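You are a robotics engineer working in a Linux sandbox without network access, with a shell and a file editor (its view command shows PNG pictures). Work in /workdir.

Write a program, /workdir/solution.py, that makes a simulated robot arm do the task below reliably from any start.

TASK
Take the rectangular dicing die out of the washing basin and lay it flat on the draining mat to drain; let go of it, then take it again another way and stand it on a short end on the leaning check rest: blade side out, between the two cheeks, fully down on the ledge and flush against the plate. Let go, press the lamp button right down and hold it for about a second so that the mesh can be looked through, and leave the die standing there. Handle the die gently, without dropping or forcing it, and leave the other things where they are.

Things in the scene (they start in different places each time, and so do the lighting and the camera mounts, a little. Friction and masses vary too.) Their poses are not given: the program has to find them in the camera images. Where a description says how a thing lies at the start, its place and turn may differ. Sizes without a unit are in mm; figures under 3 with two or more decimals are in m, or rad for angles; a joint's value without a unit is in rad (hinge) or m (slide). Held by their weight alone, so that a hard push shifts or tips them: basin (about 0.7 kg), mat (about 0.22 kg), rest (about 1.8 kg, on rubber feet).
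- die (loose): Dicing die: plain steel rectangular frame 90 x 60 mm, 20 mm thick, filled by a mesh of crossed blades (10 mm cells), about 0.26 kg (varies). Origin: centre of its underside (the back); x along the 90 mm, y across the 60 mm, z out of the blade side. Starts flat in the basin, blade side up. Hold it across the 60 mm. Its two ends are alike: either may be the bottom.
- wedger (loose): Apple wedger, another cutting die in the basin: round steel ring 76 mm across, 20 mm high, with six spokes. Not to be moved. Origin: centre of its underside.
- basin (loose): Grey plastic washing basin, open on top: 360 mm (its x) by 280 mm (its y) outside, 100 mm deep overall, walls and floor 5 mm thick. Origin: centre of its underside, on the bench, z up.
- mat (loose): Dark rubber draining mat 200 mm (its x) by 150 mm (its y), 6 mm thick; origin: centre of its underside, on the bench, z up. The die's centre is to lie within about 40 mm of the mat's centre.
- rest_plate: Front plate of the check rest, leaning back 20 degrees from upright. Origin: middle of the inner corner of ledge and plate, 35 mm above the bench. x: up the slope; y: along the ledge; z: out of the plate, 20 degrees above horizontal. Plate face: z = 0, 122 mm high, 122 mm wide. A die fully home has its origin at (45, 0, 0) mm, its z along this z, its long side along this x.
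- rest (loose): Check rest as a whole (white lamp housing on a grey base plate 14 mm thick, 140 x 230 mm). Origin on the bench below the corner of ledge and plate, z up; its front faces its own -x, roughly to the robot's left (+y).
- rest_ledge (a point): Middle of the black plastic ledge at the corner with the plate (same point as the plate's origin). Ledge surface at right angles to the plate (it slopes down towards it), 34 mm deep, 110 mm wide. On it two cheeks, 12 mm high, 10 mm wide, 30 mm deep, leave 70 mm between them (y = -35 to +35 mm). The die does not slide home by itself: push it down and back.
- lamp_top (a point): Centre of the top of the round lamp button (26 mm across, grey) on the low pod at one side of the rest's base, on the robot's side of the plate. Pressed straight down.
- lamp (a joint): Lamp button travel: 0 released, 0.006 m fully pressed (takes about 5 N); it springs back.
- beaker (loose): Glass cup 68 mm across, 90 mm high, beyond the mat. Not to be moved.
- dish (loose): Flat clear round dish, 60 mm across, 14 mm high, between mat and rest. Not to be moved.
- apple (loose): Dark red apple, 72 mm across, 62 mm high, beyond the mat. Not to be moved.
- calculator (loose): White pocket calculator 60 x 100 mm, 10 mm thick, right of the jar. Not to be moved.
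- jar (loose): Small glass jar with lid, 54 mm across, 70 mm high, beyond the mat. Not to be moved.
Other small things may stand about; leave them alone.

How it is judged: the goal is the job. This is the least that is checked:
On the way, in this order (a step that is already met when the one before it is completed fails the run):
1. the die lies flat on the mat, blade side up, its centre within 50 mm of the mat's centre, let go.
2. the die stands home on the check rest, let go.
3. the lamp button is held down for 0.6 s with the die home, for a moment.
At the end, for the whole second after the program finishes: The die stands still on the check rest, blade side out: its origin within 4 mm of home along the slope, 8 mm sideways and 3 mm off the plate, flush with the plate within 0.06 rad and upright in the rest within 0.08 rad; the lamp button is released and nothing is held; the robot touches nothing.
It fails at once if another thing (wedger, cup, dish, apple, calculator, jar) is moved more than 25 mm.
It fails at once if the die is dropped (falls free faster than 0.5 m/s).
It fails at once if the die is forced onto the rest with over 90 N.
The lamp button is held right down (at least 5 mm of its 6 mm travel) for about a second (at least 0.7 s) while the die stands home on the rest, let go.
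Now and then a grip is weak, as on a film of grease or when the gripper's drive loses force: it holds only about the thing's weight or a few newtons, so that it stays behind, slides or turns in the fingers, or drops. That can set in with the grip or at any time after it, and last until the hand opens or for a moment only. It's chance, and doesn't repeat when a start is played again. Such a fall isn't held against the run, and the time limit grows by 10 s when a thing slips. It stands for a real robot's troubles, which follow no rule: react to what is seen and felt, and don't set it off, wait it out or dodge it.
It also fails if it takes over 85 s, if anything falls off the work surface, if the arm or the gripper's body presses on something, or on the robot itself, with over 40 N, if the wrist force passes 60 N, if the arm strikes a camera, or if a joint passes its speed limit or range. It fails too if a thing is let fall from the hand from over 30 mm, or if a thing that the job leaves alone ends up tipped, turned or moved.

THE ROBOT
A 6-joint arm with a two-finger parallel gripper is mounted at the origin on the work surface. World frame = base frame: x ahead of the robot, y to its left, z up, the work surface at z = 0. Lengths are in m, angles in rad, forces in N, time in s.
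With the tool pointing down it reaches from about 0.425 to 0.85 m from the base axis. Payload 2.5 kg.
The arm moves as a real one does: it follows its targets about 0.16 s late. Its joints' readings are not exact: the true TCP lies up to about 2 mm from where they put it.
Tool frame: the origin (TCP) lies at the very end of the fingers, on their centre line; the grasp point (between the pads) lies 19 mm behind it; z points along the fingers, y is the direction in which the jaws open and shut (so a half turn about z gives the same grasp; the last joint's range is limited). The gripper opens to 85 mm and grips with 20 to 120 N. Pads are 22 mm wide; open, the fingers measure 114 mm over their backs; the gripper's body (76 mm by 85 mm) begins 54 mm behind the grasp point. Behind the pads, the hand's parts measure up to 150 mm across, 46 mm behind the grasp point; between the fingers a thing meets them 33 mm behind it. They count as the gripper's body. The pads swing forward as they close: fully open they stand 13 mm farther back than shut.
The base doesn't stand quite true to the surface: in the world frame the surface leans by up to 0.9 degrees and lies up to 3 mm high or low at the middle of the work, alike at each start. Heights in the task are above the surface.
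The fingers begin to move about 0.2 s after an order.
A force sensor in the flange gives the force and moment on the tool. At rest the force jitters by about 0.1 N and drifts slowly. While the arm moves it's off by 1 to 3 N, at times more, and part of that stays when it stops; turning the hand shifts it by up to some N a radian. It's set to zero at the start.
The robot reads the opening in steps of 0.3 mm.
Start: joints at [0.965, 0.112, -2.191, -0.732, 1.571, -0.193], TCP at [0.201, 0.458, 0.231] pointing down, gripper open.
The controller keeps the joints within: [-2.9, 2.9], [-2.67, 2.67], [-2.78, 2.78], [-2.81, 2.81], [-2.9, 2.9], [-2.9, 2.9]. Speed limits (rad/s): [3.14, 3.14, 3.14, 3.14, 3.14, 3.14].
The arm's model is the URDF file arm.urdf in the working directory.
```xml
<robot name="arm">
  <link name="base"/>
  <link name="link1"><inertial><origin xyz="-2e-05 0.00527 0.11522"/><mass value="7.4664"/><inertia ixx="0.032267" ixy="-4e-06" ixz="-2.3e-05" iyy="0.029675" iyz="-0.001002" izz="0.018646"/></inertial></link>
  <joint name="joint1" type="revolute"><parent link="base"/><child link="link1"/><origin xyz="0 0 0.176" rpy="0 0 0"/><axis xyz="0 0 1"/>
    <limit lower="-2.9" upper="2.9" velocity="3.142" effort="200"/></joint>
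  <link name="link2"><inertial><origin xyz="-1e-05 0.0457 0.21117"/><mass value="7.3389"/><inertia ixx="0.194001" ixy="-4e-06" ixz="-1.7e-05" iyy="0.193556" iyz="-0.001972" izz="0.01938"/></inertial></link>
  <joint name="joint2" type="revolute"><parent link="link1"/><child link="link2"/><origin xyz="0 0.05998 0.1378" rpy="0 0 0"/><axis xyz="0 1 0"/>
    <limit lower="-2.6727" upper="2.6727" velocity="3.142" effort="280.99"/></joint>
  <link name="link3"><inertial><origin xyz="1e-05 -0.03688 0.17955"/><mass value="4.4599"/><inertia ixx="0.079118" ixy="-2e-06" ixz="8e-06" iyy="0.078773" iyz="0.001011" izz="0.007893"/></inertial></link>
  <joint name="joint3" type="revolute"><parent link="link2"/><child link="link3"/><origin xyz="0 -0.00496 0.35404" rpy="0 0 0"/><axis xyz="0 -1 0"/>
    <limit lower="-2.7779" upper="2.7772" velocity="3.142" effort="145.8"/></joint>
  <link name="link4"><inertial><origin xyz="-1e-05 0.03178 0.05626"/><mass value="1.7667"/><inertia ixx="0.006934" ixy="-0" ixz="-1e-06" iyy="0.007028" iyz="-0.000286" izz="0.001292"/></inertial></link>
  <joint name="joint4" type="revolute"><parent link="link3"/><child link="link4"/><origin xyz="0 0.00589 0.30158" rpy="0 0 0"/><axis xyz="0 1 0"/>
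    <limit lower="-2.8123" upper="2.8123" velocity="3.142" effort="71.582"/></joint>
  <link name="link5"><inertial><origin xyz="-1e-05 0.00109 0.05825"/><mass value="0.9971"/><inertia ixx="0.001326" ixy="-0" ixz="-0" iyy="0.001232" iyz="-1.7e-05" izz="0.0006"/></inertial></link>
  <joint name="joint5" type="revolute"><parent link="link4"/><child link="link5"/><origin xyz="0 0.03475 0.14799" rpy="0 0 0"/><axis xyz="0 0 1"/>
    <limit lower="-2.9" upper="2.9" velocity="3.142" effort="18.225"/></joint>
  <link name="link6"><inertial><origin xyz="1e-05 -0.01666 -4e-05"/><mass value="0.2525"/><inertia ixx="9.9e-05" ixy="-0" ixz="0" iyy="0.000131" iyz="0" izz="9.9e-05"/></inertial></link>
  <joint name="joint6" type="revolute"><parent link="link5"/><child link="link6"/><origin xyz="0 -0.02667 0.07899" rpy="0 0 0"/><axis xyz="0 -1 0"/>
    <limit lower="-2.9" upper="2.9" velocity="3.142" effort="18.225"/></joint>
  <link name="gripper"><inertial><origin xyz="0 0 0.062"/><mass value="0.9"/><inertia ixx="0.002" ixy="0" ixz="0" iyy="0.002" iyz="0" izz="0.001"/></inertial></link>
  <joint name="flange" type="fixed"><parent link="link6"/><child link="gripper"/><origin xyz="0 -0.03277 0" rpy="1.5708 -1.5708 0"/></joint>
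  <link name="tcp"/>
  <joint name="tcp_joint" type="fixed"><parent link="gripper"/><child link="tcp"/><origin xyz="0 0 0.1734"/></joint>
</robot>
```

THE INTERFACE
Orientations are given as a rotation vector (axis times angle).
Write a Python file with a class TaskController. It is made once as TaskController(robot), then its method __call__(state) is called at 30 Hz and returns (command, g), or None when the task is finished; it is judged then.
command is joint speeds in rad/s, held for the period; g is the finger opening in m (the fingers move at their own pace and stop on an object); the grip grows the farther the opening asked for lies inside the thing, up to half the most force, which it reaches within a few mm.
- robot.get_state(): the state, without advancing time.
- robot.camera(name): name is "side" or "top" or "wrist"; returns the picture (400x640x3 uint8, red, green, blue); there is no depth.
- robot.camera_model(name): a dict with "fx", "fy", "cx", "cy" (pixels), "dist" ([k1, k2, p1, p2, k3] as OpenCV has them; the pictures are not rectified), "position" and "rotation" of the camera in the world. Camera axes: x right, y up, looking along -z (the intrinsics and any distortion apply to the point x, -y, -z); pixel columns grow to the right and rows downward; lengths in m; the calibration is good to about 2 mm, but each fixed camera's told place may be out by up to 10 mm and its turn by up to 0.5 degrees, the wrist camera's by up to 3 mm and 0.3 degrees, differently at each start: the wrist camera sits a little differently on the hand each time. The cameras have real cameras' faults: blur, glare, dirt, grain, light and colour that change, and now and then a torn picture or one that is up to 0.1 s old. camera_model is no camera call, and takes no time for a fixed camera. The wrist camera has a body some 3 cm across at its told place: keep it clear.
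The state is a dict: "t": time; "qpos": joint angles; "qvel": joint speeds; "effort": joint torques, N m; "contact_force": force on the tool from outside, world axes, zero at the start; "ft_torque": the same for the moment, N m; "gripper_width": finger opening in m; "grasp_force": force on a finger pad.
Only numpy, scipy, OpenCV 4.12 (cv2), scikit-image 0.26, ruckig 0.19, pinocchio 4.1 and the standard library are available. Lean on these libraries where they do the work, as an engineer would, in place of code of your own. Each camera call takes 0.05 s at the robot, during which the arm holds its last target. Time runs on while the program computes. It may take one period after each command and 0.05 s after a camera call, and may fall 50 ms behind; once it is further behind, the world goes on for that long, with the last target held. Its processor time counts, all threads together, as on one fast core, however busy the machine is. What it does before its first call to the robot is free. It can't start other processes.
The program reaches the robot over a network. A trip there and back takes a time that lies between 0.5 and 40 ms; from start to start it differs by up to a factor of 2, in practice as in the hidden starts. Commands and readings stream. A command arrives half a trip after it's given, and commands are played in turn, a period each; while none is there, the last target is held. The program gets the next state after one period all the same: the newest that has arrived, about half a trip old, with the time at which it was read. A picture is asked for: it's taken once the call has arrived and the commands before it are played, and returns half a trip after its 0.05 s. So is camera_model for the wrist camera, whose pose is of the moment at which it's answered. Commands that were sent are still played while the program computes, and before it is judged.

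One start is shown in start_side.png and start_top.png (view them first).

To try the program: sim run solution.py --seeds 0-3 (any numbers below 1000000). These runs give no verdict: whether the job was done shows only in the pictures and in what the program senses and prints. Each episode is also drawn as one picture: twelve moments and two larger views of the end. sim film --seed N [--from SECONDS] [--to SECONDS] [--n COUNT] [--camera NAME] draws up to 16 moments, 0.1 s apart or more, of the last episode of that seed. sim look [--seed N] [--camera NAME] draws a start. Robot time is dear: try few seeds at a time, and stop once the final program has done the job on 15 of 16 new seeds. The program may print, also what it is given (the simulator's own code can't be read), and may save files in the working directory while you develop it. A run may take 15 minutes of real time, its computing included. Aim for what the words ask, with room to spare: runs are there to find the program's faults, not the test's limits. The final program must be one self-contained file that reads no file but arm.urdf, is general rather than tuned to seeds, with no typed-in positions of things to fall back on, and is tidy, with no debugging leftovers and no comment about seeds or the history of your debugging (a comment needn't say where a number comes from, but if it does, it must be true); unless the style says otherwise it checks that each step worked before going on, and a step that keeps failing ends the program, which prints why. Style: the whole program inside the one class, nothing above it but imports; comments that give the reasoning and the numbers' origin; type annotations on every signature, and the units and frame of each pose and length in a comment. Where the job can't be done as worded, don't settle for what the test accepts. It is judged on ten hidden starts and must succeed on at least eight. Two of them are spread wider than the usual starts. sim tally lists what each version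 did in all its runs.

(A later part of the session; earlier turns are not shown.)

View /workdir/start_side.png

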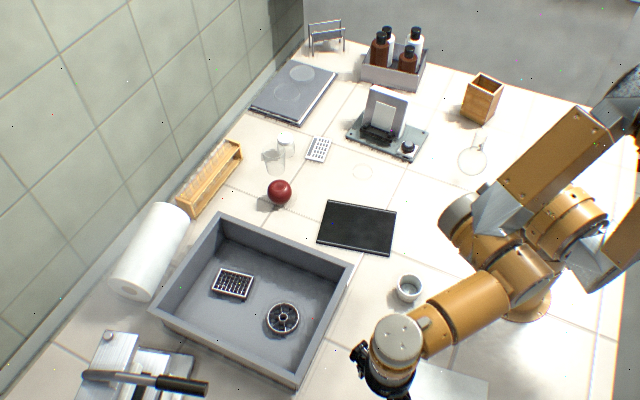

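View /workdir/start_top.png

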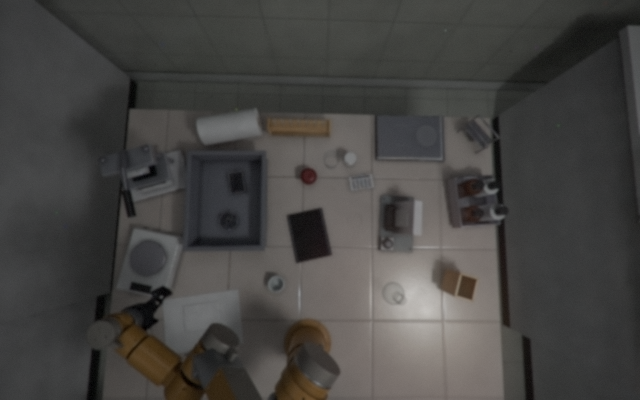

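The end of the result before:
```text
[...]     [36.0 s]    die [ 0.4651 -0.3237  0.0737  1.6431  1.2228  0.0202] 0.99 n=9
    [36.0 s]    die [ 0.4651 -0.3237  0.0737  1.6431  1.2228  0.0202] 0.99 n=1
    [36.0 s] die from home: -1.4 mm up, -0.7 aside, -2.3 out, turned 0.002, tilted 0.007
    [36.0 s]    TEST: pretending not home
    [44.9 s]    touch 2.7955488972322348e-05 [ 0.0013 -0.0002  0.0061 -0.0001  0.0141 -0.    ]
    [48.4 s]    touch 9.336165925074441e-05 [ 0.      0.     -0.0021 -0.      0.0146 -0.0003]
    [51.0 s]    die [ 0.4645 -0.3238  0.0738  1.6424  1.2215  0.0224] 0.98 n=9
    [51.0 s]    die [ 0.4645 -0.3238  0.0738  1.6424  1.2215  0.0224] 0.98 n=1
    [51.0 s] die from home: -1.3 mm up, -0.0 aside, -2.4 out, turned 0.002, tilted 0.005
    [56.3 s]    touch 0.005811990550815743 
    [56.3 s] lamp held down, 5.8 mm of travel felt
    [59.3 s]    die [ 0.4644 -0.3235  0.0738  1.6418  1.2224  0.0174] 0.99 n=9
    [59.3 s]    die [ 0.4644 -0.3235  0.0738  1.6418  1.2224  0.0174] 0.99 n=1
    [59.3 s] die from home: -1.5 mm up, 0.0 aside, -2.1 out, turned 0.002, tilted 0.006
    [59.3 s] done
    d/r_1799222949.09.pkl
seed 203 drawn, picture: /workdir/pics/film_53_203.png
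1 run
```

```bash
cd /workdir && sim run solution.py --seeds 300-305 2>&1 | tail -80
```

```text
seed 300: ran (45.89 s, 1.1 s of it while the program computed)
  peaks (forces smoothed over 0.04 s; joint_speed as a share of its limit): {'wrist_N': 20.56, 'joint_speed': 0.69}
  printed:
    [21.6 s] the die lies on the mat
    [35.6 s] die from home: -0.8 mm up, -1.3 aside, -1.6 out, turned 0.000, tilted 0.011
    [41.5 s] lamp held down, 6.2 mm of travel felt
    [44.5 s] die from home: -1.2 mm up, -1.2 aside, -1.5 out, turned 0.001, tilted 0.013
    [44.5 s] done
seed 301: ran (43.96 s, 1.32 s of it while the program computed)
  peaks (forces smoothed over 0.04 s; joint_speed as a share of its limit): {'wrist_N': 17.73, 'joint_speed': 0.59}
  printed:
    [20.3 s] the die lies on the mat
    [33.9 s] die from home: -0.9 mm up, -0.3 aside, -2.1 out, turned -0.005, tilted -0.010
    [39.6 s] lamp held down, 5.3 mm of travel felt
    [42.6 s] die from home: -0.7 mm up, -0.1 aside, -1.6 out, turned -0.004, tilted -0.004
    [42.6 s] done
seed 302: ran (50.27 s, 1.9 s of it while the program computed)
  peaks (forces smoothed over 0.04 s; joint_speed as a share of its limit): {'wrist_N': 20.39, 'joint_speed': 0.72}
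  printed:
    [12.6 s] the die slipped on being lifted; trying again
    [26.5 s] the die lies on the mat
    [40.1 s] die from home: -1.8 mm up, -0.8 aside, -2.7 out, turned 0.001, tilted 0.006
    [46.0 s] lamp held down, 4.9 mm of travel felt
    [48.9 s] die from home: -2.0 mm up, -0.7 aside, -2.4 out, turned 0.001, tilted 0.007
    [48.9 s] done
seed 303: ran (45.88 s, 1.8 s of it while the program computed)
  peaks (forces smoothed over 0.04 s; joint_speed as a share of its limit): {'wrist_N': 20.85, 'joint_speed': 0.66}
  printed:
    [21.3 s] the die lies on the mat
    [35.9 s] die from home: 0.3 mm up, -0.3 aside, -1.5 out, turned -0.003, tilted -0.004
    [41.4 s] lamp held down, 5.3 mm of travel felt
    [44.4 s] die from home: 0.2 mm up, -0.1 aside, -1.3 out, turned -0.004, tilted -0.008
    [44.4 s] done
seed 304: ran (44.54 s, 1.12 s of it while the program computed)
  peaks (forces smoothed over 0.04 s; joint_speed as a share of its limit): {'wrist_N': 20.46, 'joint_speed': 0.58}
  printed:
    [20.5 s] the die lies on the mat
    [34.8 s] die from home: -0.5 mm up, -0.7 aside, -1.1 out, turned -0.002, tilted 0.006
    [40.2 s] lamp held down, 6.2 mm of travel felt
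    [43.2 s] die from home: -0.7 mm up, -0.6 aside, -1.0 out, turned -0.002, tilted 0.011
    [43.2 s] done
seed 305: ran (44.66 s, 0.86 s of it while the program computed)
  peaks (forces smoothed over 0.04 s; joint_speed as a share of its limit): {'wrist_N': 19.8, 'joint_speed': 0.7}
  printed:
    [20.9 s] the die lies on the mat
    [34.9 s] die from home: 0.2 mm up, -0.2 aside, -1.4 out, turned -0.004, tilted -0.000
    [40.3 s] lamp held down, 6.1 mm of travel felt
    [43.3 s] die from home: -0.9 mm up, -0.0 aside, -1.7 out, turned -0.003, tilted -0.007
    [43.3 s] done
seed 300 drawn, picture: /workdir/pics/film_59_300.png
seed 301 drawn, picture: /workdir/pics/film_59_301.png
seed 302 drawn, picture: /workdir/pics/film_59_302.png
seed 303 drawn, picture: /workdir/pics/film_59_303.png
seed 304 drawn, picture: /workdir/pics/film_59_304.png
seed 305 drawn, picture: /workdir/pics/film_59_305.png
6 run
```

View /workdir/pics/film_59_302.png

```bash
cd /workdir && sim run solution.py --seeds 306-310 2>&1 | tail -80
```

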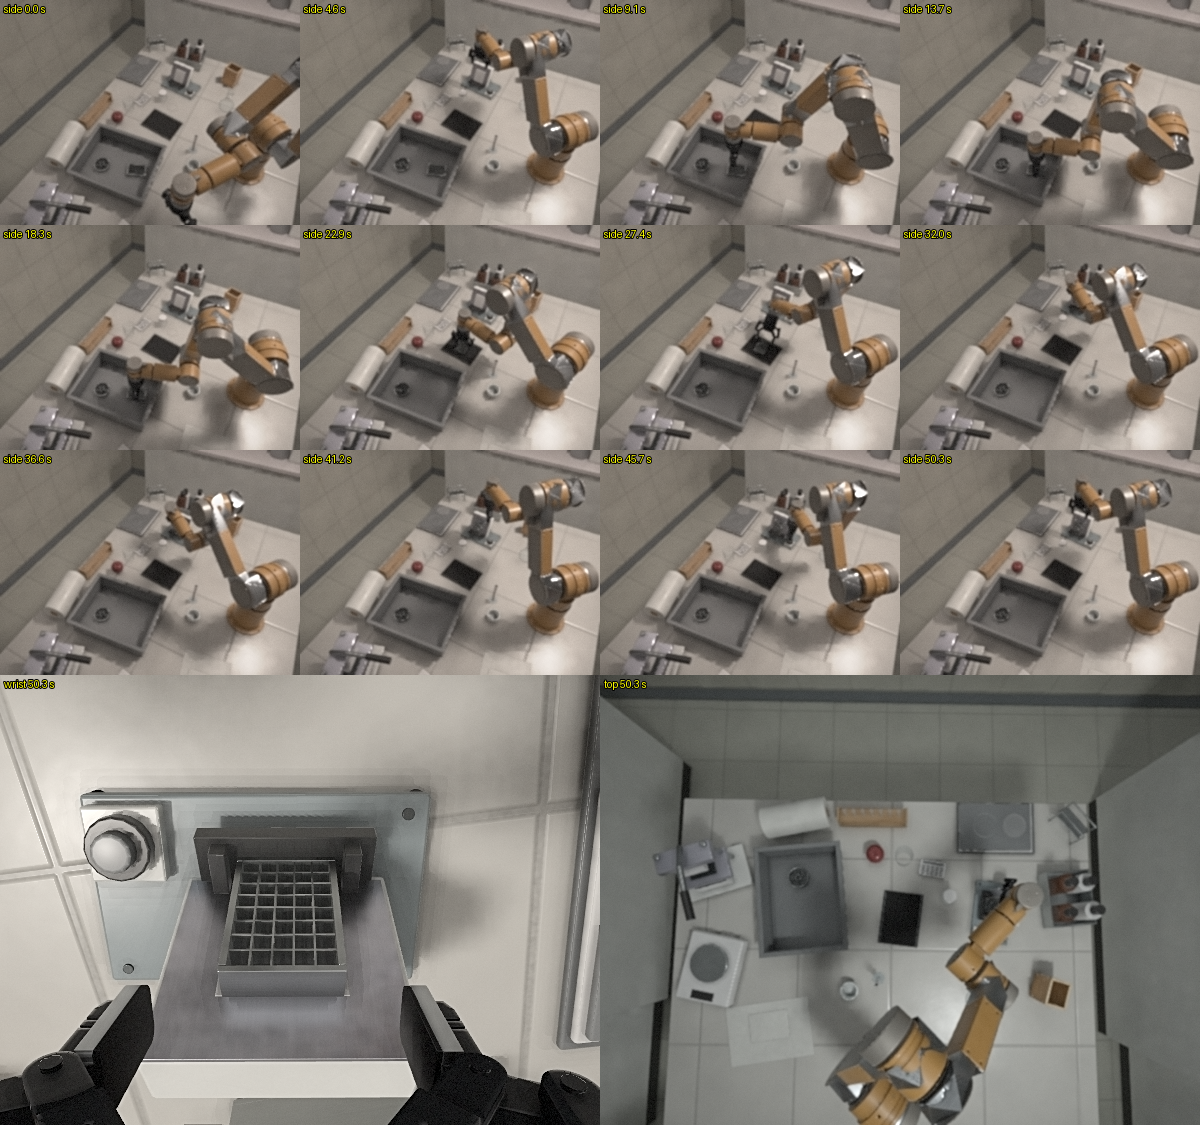

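```text
seed 306: ran (44.2 s, 1.27 s of it while the program computed)
  peaks (forces smoothed over 0.04 s; joint_speed as a share of its limit): {'wrist_N': 19.19, 'joint_speed': 0.61}
  printed:
    [20.6 s] the die lies on the mat
    [34.4 s] die from home: 0.8 mm up, -0.8 aside, -0.9 out, turned -0.001, tilted -0.003
    [39.8 s] lamp held down, 5.8 mm of travel felt
    [42.8 s] die from home: 0.4 mm up, -0.7 aside, -0.8 out, turned -0.001, tilted -0.006
    [42.8 s] done
seed 307: ran (49.82 s, 1.5 s of it while the program computed)
  peaks (forces smoothed over 0.04 s; joint_speed as a share of its limit): {'wrist_N': 18.98, 'joint_speed': 0.65}
  printed:
    [20.5 s] the die lies on the mat
    [23.9 s] the die slipped on being lifted; trying again
    [39.9 s] die from home: -0.3 mm up, -0.6 aside, -0.9 out, turned -0.005, tilted -0.007
    [45.5 s] lamp held down, 5.9 mm of travel felt
    [48.5 s] die from home: -0.9 mm up, -0.5 aside, -1.0 out, turned -0.004, tilted -0.009
    [48.5 s] done
seed 308: ran (45.73 s, 1.33 s of it while the program computed)
  peaks (forces smoothed over 0.04 s; joint_speed as a share of its limit): {'wrist_N': 22.31, 'joint_speed': 0.78}
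  printed:
    [20.7 s] the die lies on the mat
    [35.4 s] die from home: -0.2 mm up, -0.3 aside, -1.2 out, turned -0.003, tilted 0.011
    [41.3 s] lamp held down, 6.2 mm of travel felt
    [44.3 s] die from home: -0.5 mm up, -0.2 aside, -0.9 out, turned -0.003, tilted 0.013
    [44.3 s] done
seed 309: ran (46.63 s, 1.18 s of it while the program computed)
  peaks (forces smoothed over 0.04 s; joint_speed as a share of its limit): {'wrist_N': 20.0, 'joint_speed': 0.71}
  printed:
    [22.5 s] the die lies on the mat
    [36.7 s] die from home: -0.7 mm up, -0.9 aside, -1.5 out, turned 0.004, tilted 0.013
    [42.3 s] lamp held down, 6.1 mm of travel felt
    [45.2 s] die from home: -1.0 mm up, -0.9 aside, -1.2 out, turned 0.005, tilted 0.016
    [45.2 s] done
seed 310: ran (45.1 s, 0.8 s of it while the program computed)
  peaks (forces smoothed over 0.04 s; joint_speed as a share of its limit): {'wrist_N': 21.33, 'joint_speed': 0.72}
  printed:
    [20.9 s] the die lies on the mat
    [35.1 s] die from home: -2.3 mm up, -0.5 aside, -3.1 out, turned 0.004, tilted -0.007
    [40.7 s] lamp held down, 5.7 mm of travel felt
    [43.7 s] die from home: -2.9 mm up, -0.2 aside, -3.0 out, turned 0.005, tilted -0.006
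    [43.7 s] done
seed 306 drawn, picture: /workdir/pics/film_64_306.png
seed 307 drawn, picture: /workdir/pics/film_64_307.png
seed 308 drawn, picture: /workdir/pics/film_64_308.png
seed 309 drawn, picture: /workdir/pics/film_64_309.png
seed 310 drawn, picture: /workdir/pics/film_64_310.png
5 run
```

```bash
cd /workdir && sim run solution.py --seeds 311-315 2>&1 | tail -80; sim tally
```

```text
seed 311: ran (51.04 s, 1.55 s of it while the program computed)
  peaks (forces smoothed over 0.04 s; joint_speed as a share of its limit): {'wrist_N': 23.61, 'joint_speed': 0.57}
  printed:
    [21.0 s] the die lies on the mat
    [24.5 s] the die slipped on being lifted; trying again
    [41.2 s] die from home: -1.1 mm up, 0.2 aside, -2.0 out, turned -0.005, tilted 0.005
    [46.7 s] lamp held down, 6.1 mm of travel felt
    [49.7 s] die from home: -1.2 mm up, 0.3 aside, -1.7 out, turned -0.003, tilted 0.003
    [49.7 s] done
seed 312: ran (46.73 s, 1.13 s of it while the program computed)
  peaks (forces smoothed over 0.04 s; joint_speed as a share of its limit): {'wrist_N': 19.06, 'joint_speed': 0.67}
  printed:
    [22.1 s] the die lies on the mat
    [36.5 s] die from home: -0.8 mm up, -1.3 aside, -1.8 out, turned 0.004, tilted 0.014
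    [42.4 s] lamp held down, 6.1 mm of travel felt
    [45.3 s] die from home: -1.4 mm up, -1.3 aside, -1.9 out, turned 0.004, tilted 0.014
    [45.3 s] done
seed 313: ran (46.01 s, 1.27 s of it while the program computed)
  peaks (forces smoothed over 0.04 s; joint_speed as a share of its limit): {'wrist_N': 18.1, 'joint_speed': 0.72}
  printed:
    [21.0 s] the die lies on the mat
    [35.7 s] die from home: -1.1 mm up, -0.5 aside, -1.9 out, turned 0.003, tilted 0.008
    [41.8 s] lamp held down, 4.7 mm of travel felt
    [44.6 s] die from home: -1.6 mm up, -0.5 aside, -1.7 out, turned 0.003, tilted 0.003
    [44.6 s] done
seed 314: ran (47.17 s, 1.28 s of it while the program computed)
  peaks (forces smoothed over 0.04 s; joint_speed as a share of its limit): {'wrist_N': 18.81, 'joint_speed': 0.69}
  printed:
    [22.1 s] the die lies on the mat
    [36.8 s] die from home: -0.5 mm up, -0.3 aside, -1.5 out, turned -0.001, tilted 0.011
    [43.0 s] lamp held down, 6.2 mm of travel felt
    [45.8 s] die from home: -0.6 mm up, -0.2 aside, -1.2 out, turned -0.000, tilted 0.014
    [45.8 s] done
seed 315: ran (43.46 s, 1.39 s of it while the program computed)
  peaks (forces smoothed over 0.04 s; joint_speed as a share of its limit): {'wrist_N': 20.17, 'joint_speed': 0.71}
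  printed:
    [20.3 s] the die lies on the mat
    [33.4 s] die from home: -0.0 mm up, -0.6 aside, -1.5 out, turned -0.004, tilted -0.000
    [39.1 s] lamp held down, 6.2 mm of travel felt
    [42.1 s] die from home: -0.8 mm up, -0.5 aside, -1.7 out, turned -0.004, tilted -0.004
    [42.1 s] done
seed 311 drawn, picture: /workdir/pics/film_69_311.png
seed 312 drawn, picture: /workdir/pics/film_69_312.png
seed 313 drawn, picture: /workdir/pics/film_69_313.png
seed 314 drawn, picture: /workdir/pics/film_69_314.png
seed 315 drawn, picture: /workdir/pics/film_69_315.png
5 run
versions 1-7: 26 runs
version 8, dropC.py: 1 runs, on seeds 10; peak wrist force 21 N, highest fall 14 mm, largest shift of a thing to be left alone 0 mm
version 9, exp.py: 2 runs, on seeds 5,10; peak wrist force 17 N, highest fall 4 mm, largest shift of a thing to be left alone 0 mm
version 10, dropC.py: 1 runs, on seeds 10; peak wrist force 21 N, highest fall 10 mm, largest shift of a thing to be left alone 0 mm
version 11, dropE.py: 1 runs, on seeds 12; peak wrist force 20 N, highest fall 36 mm, largest shift of a thing to be left alone 15 mm
version 12, dropD.py: 1 runs, on seeds 11; peak wrist force 19 N, highest fall 52 mm, largest shift of a thing to be left alone 2 mm
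version 13, dev.py: 8 runs, on seeds 12,20-24,202-203; peak wrist force 22 N, highest fall 0 mm, largest shift of a thing to be left alone 1 mm
version 14, dropE.py: 1 runs, on seeds 13; peak wrist force 20 N, highest fall 0 mm, largest shift of a thing to be left alone 0 mm
version 15, dropE.py: 3 runs, on seeds 30-31; peak wrist force 22 N, highest fall 102 mm, largest shift of a thing to be left alone 4 mm
version 16, solution.py: 4 runs, on seeds 100-103; peak wrist force 20 N, highest fall 0 mm, largest shift of a thing to be left alone 0 mm
version 17, solution.py: 4 runs, on seeds 200-203; peak wrist force 21 N, highest fall 0 mm, largest shift of a thing to be left alone 1 mm
version 18, regrip.py: 1 runs, on seeds 203; peak wrist force 20 N, highest fall 0 mm, largest shift of a thing to be left alone 1 mm
version 19, solution.py as it stands: 16 runs, on seeds 300-315; peak wrist force 24 N, highest fall 0 mm, largest shift of a thing to be left alone 4 mm
```

```bash
cd /workdir && sim film --help; sim film --seed 311 --from 0 --to 50 --n 2 --camera top; python3 -c "
import cv2,glob,os
f=max(glob.glob('pics/part_*'),key=os.path.getmtime); print(f,cv2.imread(f).shape)"
```

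```bash
cd /workdir && for s in $(seq 300 315); do sim film --seed $s --from 9.6 --to 12.6 --n 4 --camera wrist; done > fl.txt; python3 -c "
import cv2,numpy as np
fs=[l.split()[-1] for l in open('fl.txt')]
ims=[cv2.imread(f) for f in fs]; print(ims[0].shape)
ims=[cv2.putText(cv2.resize(i,(960,int(960*i.shape[0]/i.shape[1]))),str(300+k),(5,60),0,1,(0,0,255),2) for k,i in enumerate(ims)]
cv2.imwrite('a.png',np.hstack([np.vstack(ims[:8]),np.vstack(ims[8:])]))"
```

View /workdir/a.png

```text
usage: sim film [-h] [--seed SEED] [--from START] [--to STOP] [--n N]
                [--camera CAMERA]

options:
  -h, --help       show this help message and exit
  --seed SEED
  --from START
  --to STOP
  --n N
  --camera CAMERA
picture: /workdir/pics/part_2_311.png
pics/part_2_311.png (450, 1200, 3)
```

```text
(900, 1200, 3)
```

```text
read_image /workdir/a.png failed: ret.returncode=1, ret.stderr=b'convert: the picture is 1920x5760 pixels; each side may be at most 4096\n'
```

```bash
cd /workdir && python3 -c "
import cv2,numpy as np
fs=[l.split()[-1] for l in open('fl.txt')]
ims=[cv2.imread(f)[:450,:600] for f in fs]
ims=[cv2.putText(cv2.resize(i,(480,360)),str(300+k),(5,60),0,1,(0,0,255),2) for k,i in enumerate(ims)]
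cv2.imwrite('a.png',np.vstack([np.hstack(ims[i:i+4]) for i in range(0,16,4)]))"
for s in $(seq 300 315); do sim film --seed $s --from 0 --to 60 --n 2 --camera top; done > fl2.txt; python3 -c "
import cv2,numpy as np
fs=[l.split()[-1] for l in open('fl2.txt')]
o=[]
for k,f in enumerate(fs):
    i=cv2.imread(f,0).astype(np.float32); a,b=[cv2.GaussianBlur(np.log(x+10),(0,0),.8) for x in (i[:,:600],i[:,600:])]
    d=b-a; d-=cv2.GaussianBlur(d,(0,0),8)
    o.append(cv2.putText(cv2.cvtColor(np.clip(128+500*d,0,255).astype(np.uint8)[80:370,60:540],8),str(300+k),(5,30),0,1,(0,0,255),2))
cv2.imwrite('b.png',np.vstack([np.hstack(o[i:i+4]) for i in range(0,16,4)]))"
```

View /workdir/a.png

View /workdir/b.png

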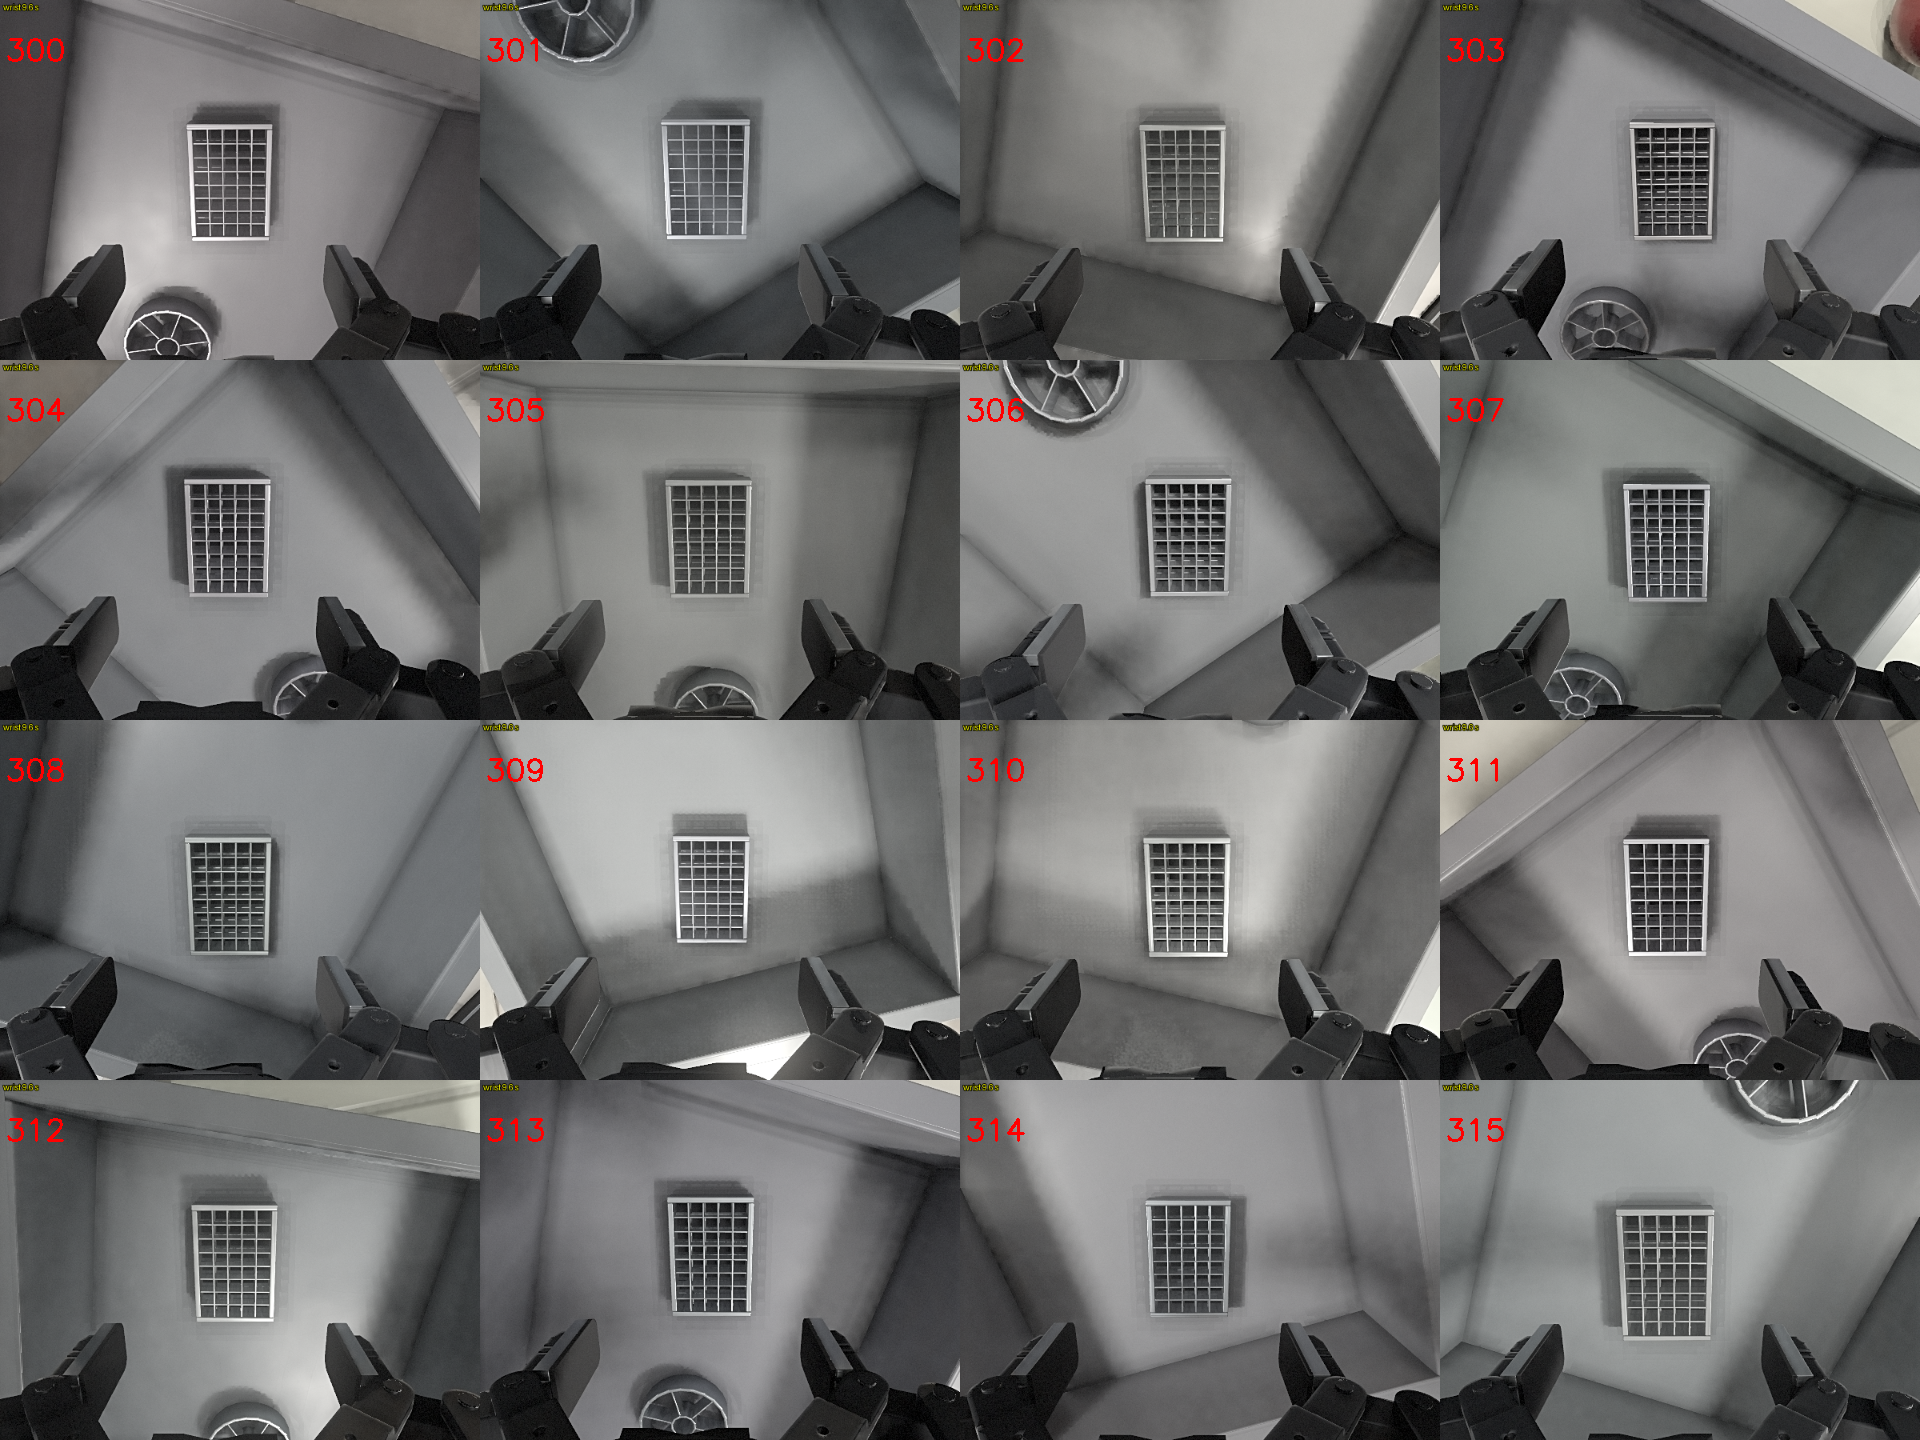

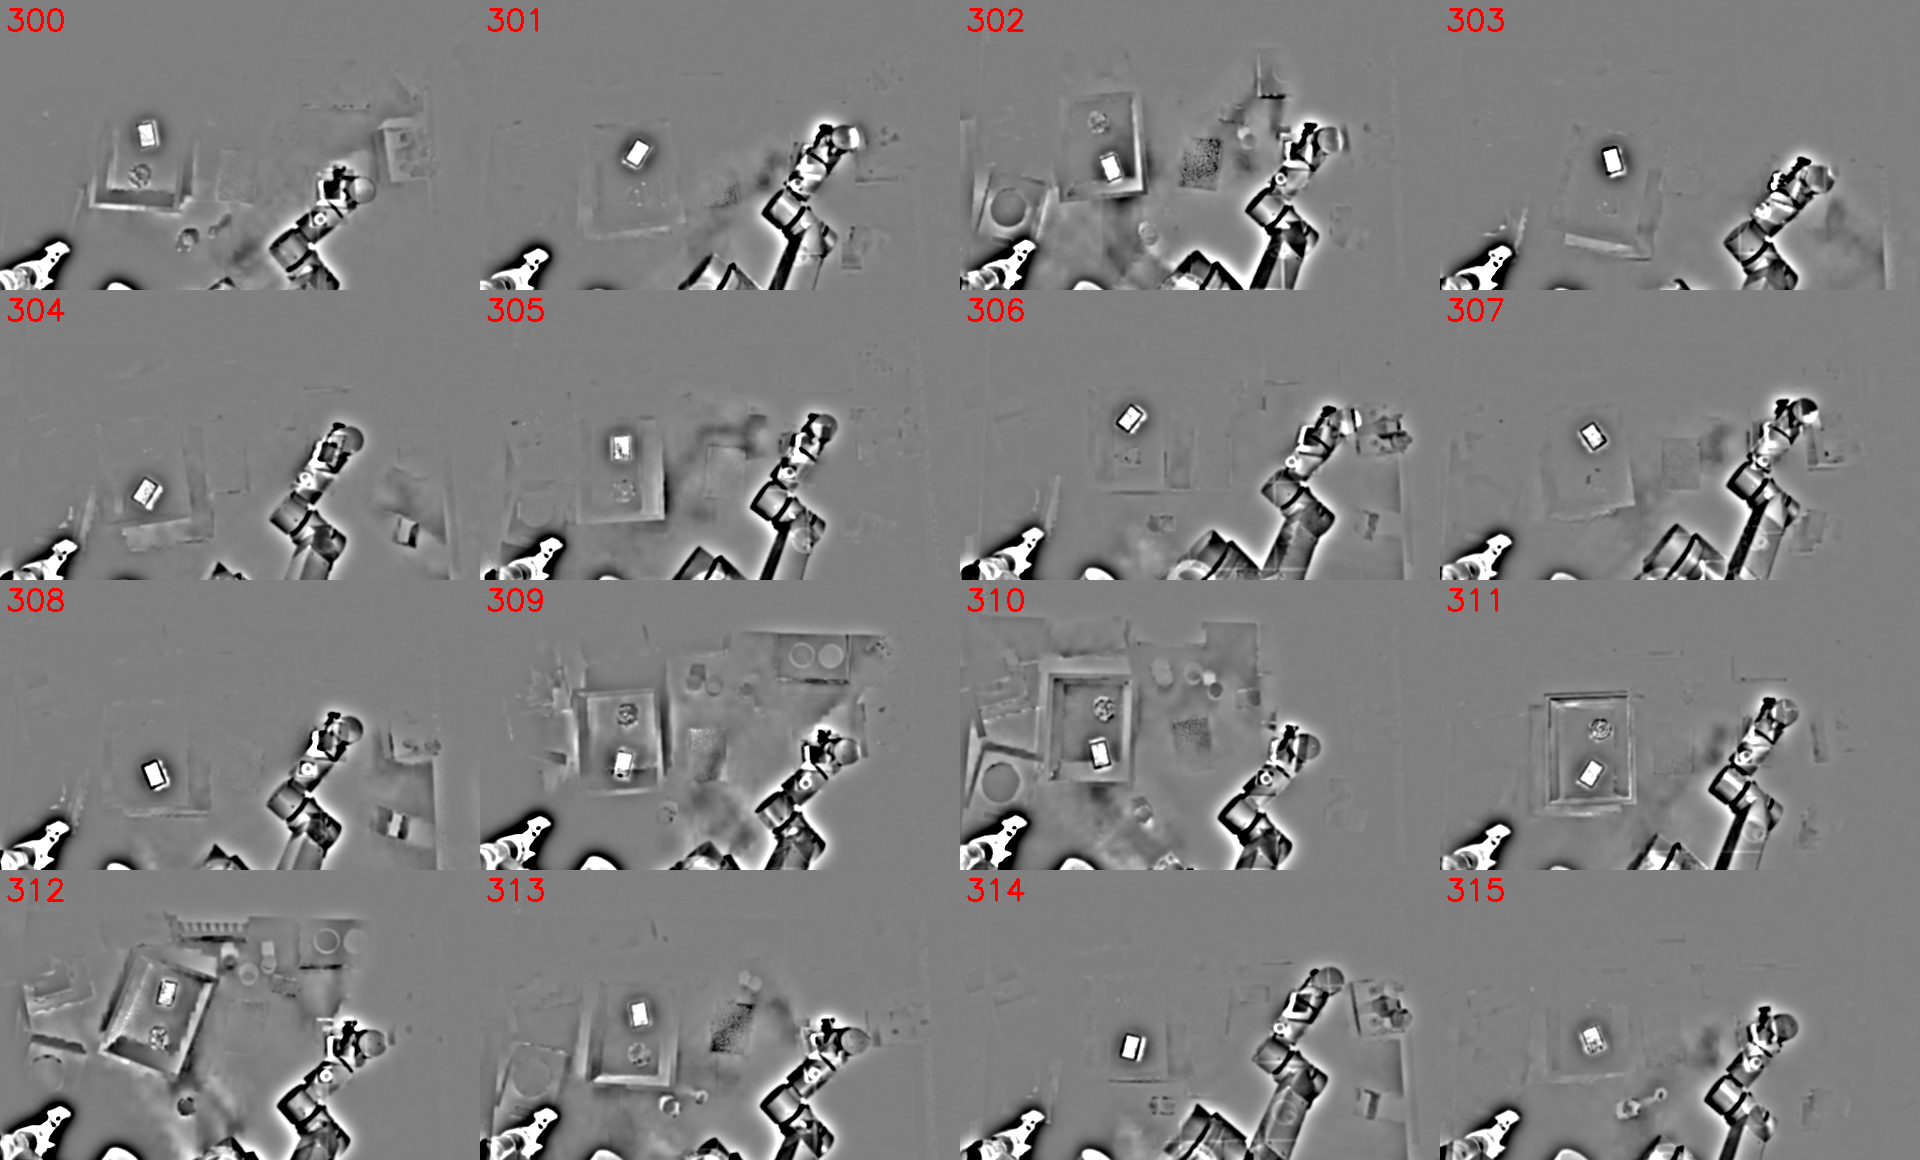

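```bash
cd /workdir && cat > bas.py <<'E'
import subprocess,cv2,numpy as np,sys
seed=sys.argv[1]; ts=[float(x) for x in sys.argv[2:]]
o=[]
for t in ts:
    f=subprocess.check_output(f'sim film --seed {seed} --from 0 --to {t} --n 2 --camera top',shell=True).decode().split()[-1]
    i=cv2.imread(f,0).astype(np.float32); a,b=[cv2.GaussianBlur(np.log(x+10),(0,0),.7) for x in (i[:,:600],i[:,600:])]
    d=b-a; d-=cv2.GaussianBlur(d,(0,0),8)
    o.append(cv2.putText(cv2.cvtColor(cv2.resize(np.clip(128+500*d,0,255).astype(np.uint8)[160:350,130:320],(450,450)),8),str(t),(5,30),0,1,(0,0,255),2))
cv2.imwrite('b.png',np.vstack([np.hstack(o[i:i+4]) for i in range(0,len(o),4)]))
E
python3 bas.py 311 5 8 9.5 10.5 11.5 12.5 13.2 14 15 17 24 30; sim film --seed 311 --from 9.5 --to 14.5 --n 16 --camera wrist; cp $(ls -t pics/part_* | head -1) a.png
```

View /workdir/b.png

View /workdir/a.png

```text
picture: /workdir/pics/part_47_311.png
```

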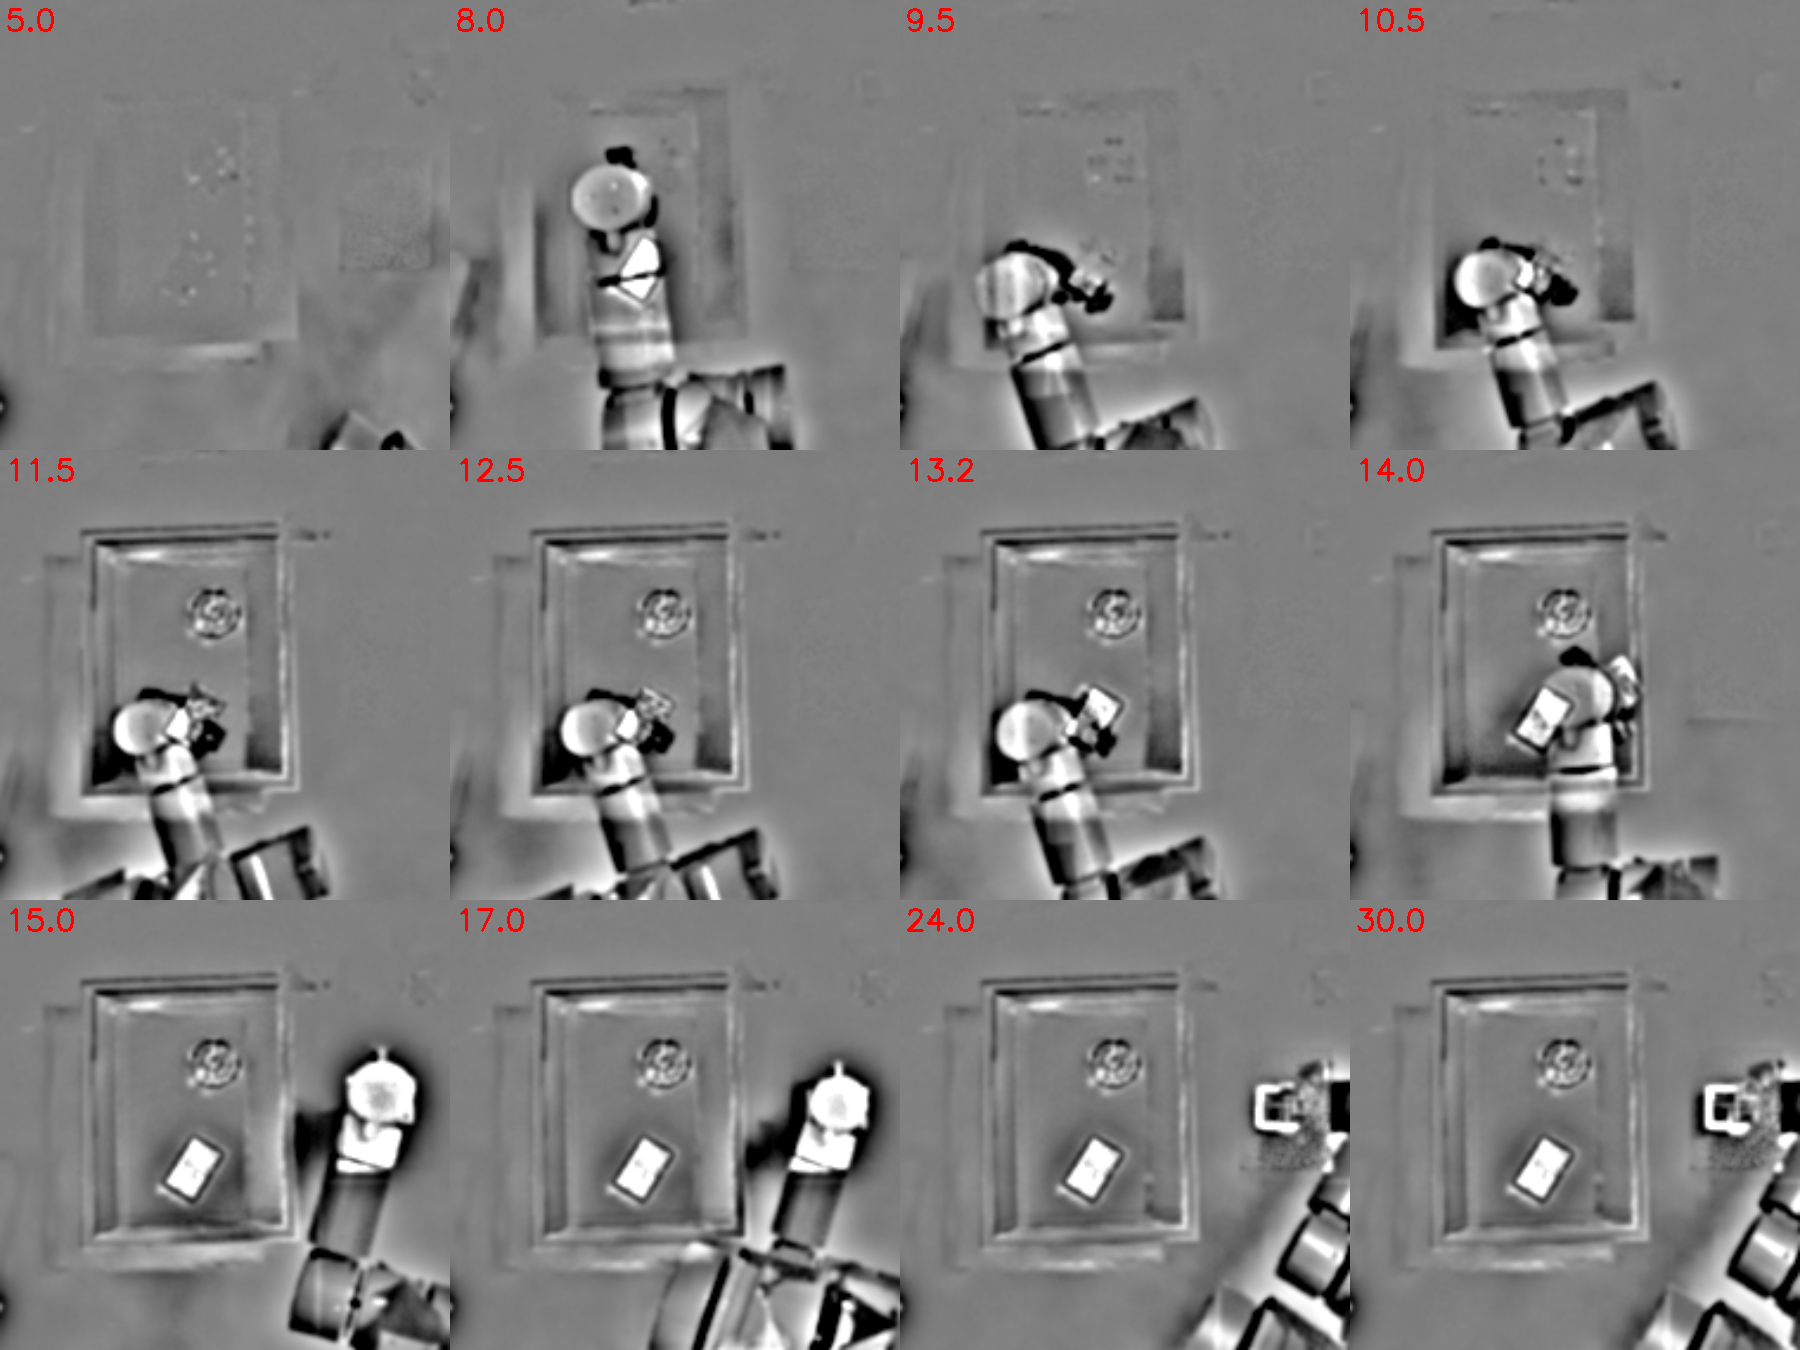

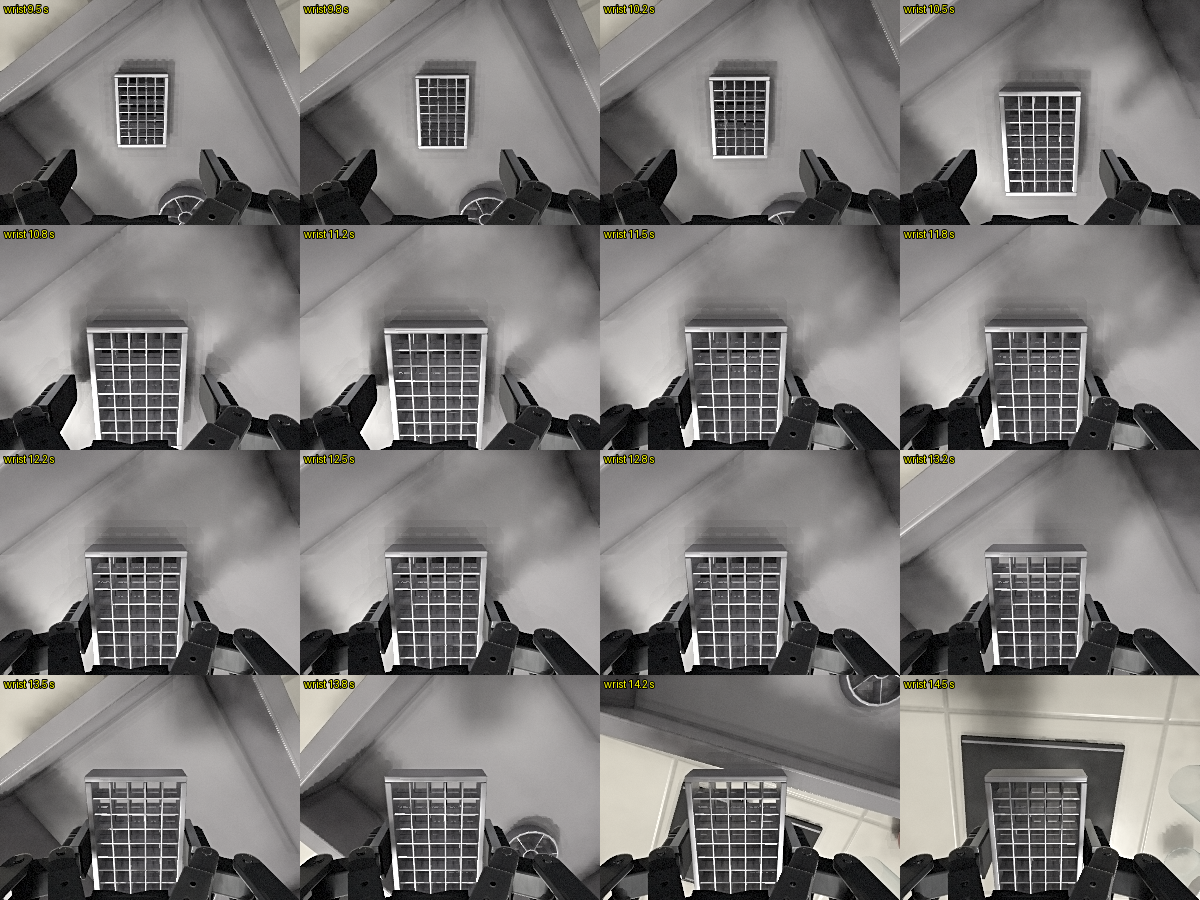

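```bash
cd /workdir && python3 - <<'E'
import ast,re
s=open('solution.py').read(); t=ast.parse(s)
print([type(n).__name__ for n in t.body], len(s.splitlines()), max(map(len,s.splitlines())))
for n in ast.walk(t):
    if isinstance(n,ast.FunctionDef):
        if n.returns is None or any(a.annotation is None for a in n.args.args if a.arg!='self'): print('unannotated',n.name)
        if len(re.findall(r'\b'+n.name+r'\b',s))<2 and not n.name.startswith('__'): print('unused',n.name)
print(re.findall(r'(?i).*(?:seed|debug|pickle|open\().*',s))
E
sim tally | tail -1
```

```text
['ImportFrom', 'ImportFrom', 'ImportFrom', 'Import', 'Import', 'Import', 'ImportFrom', 'ImportFrom', 'ImportFrom', 'ImportFrom', 'ClassDef'] 859 120
[]
version 19, solution.py as it stands: 16 runs, on seeds 300-315; peak wrist force 24 N, highest fall 0 mm, largest shift of a thing to be left alone 4 mm
```

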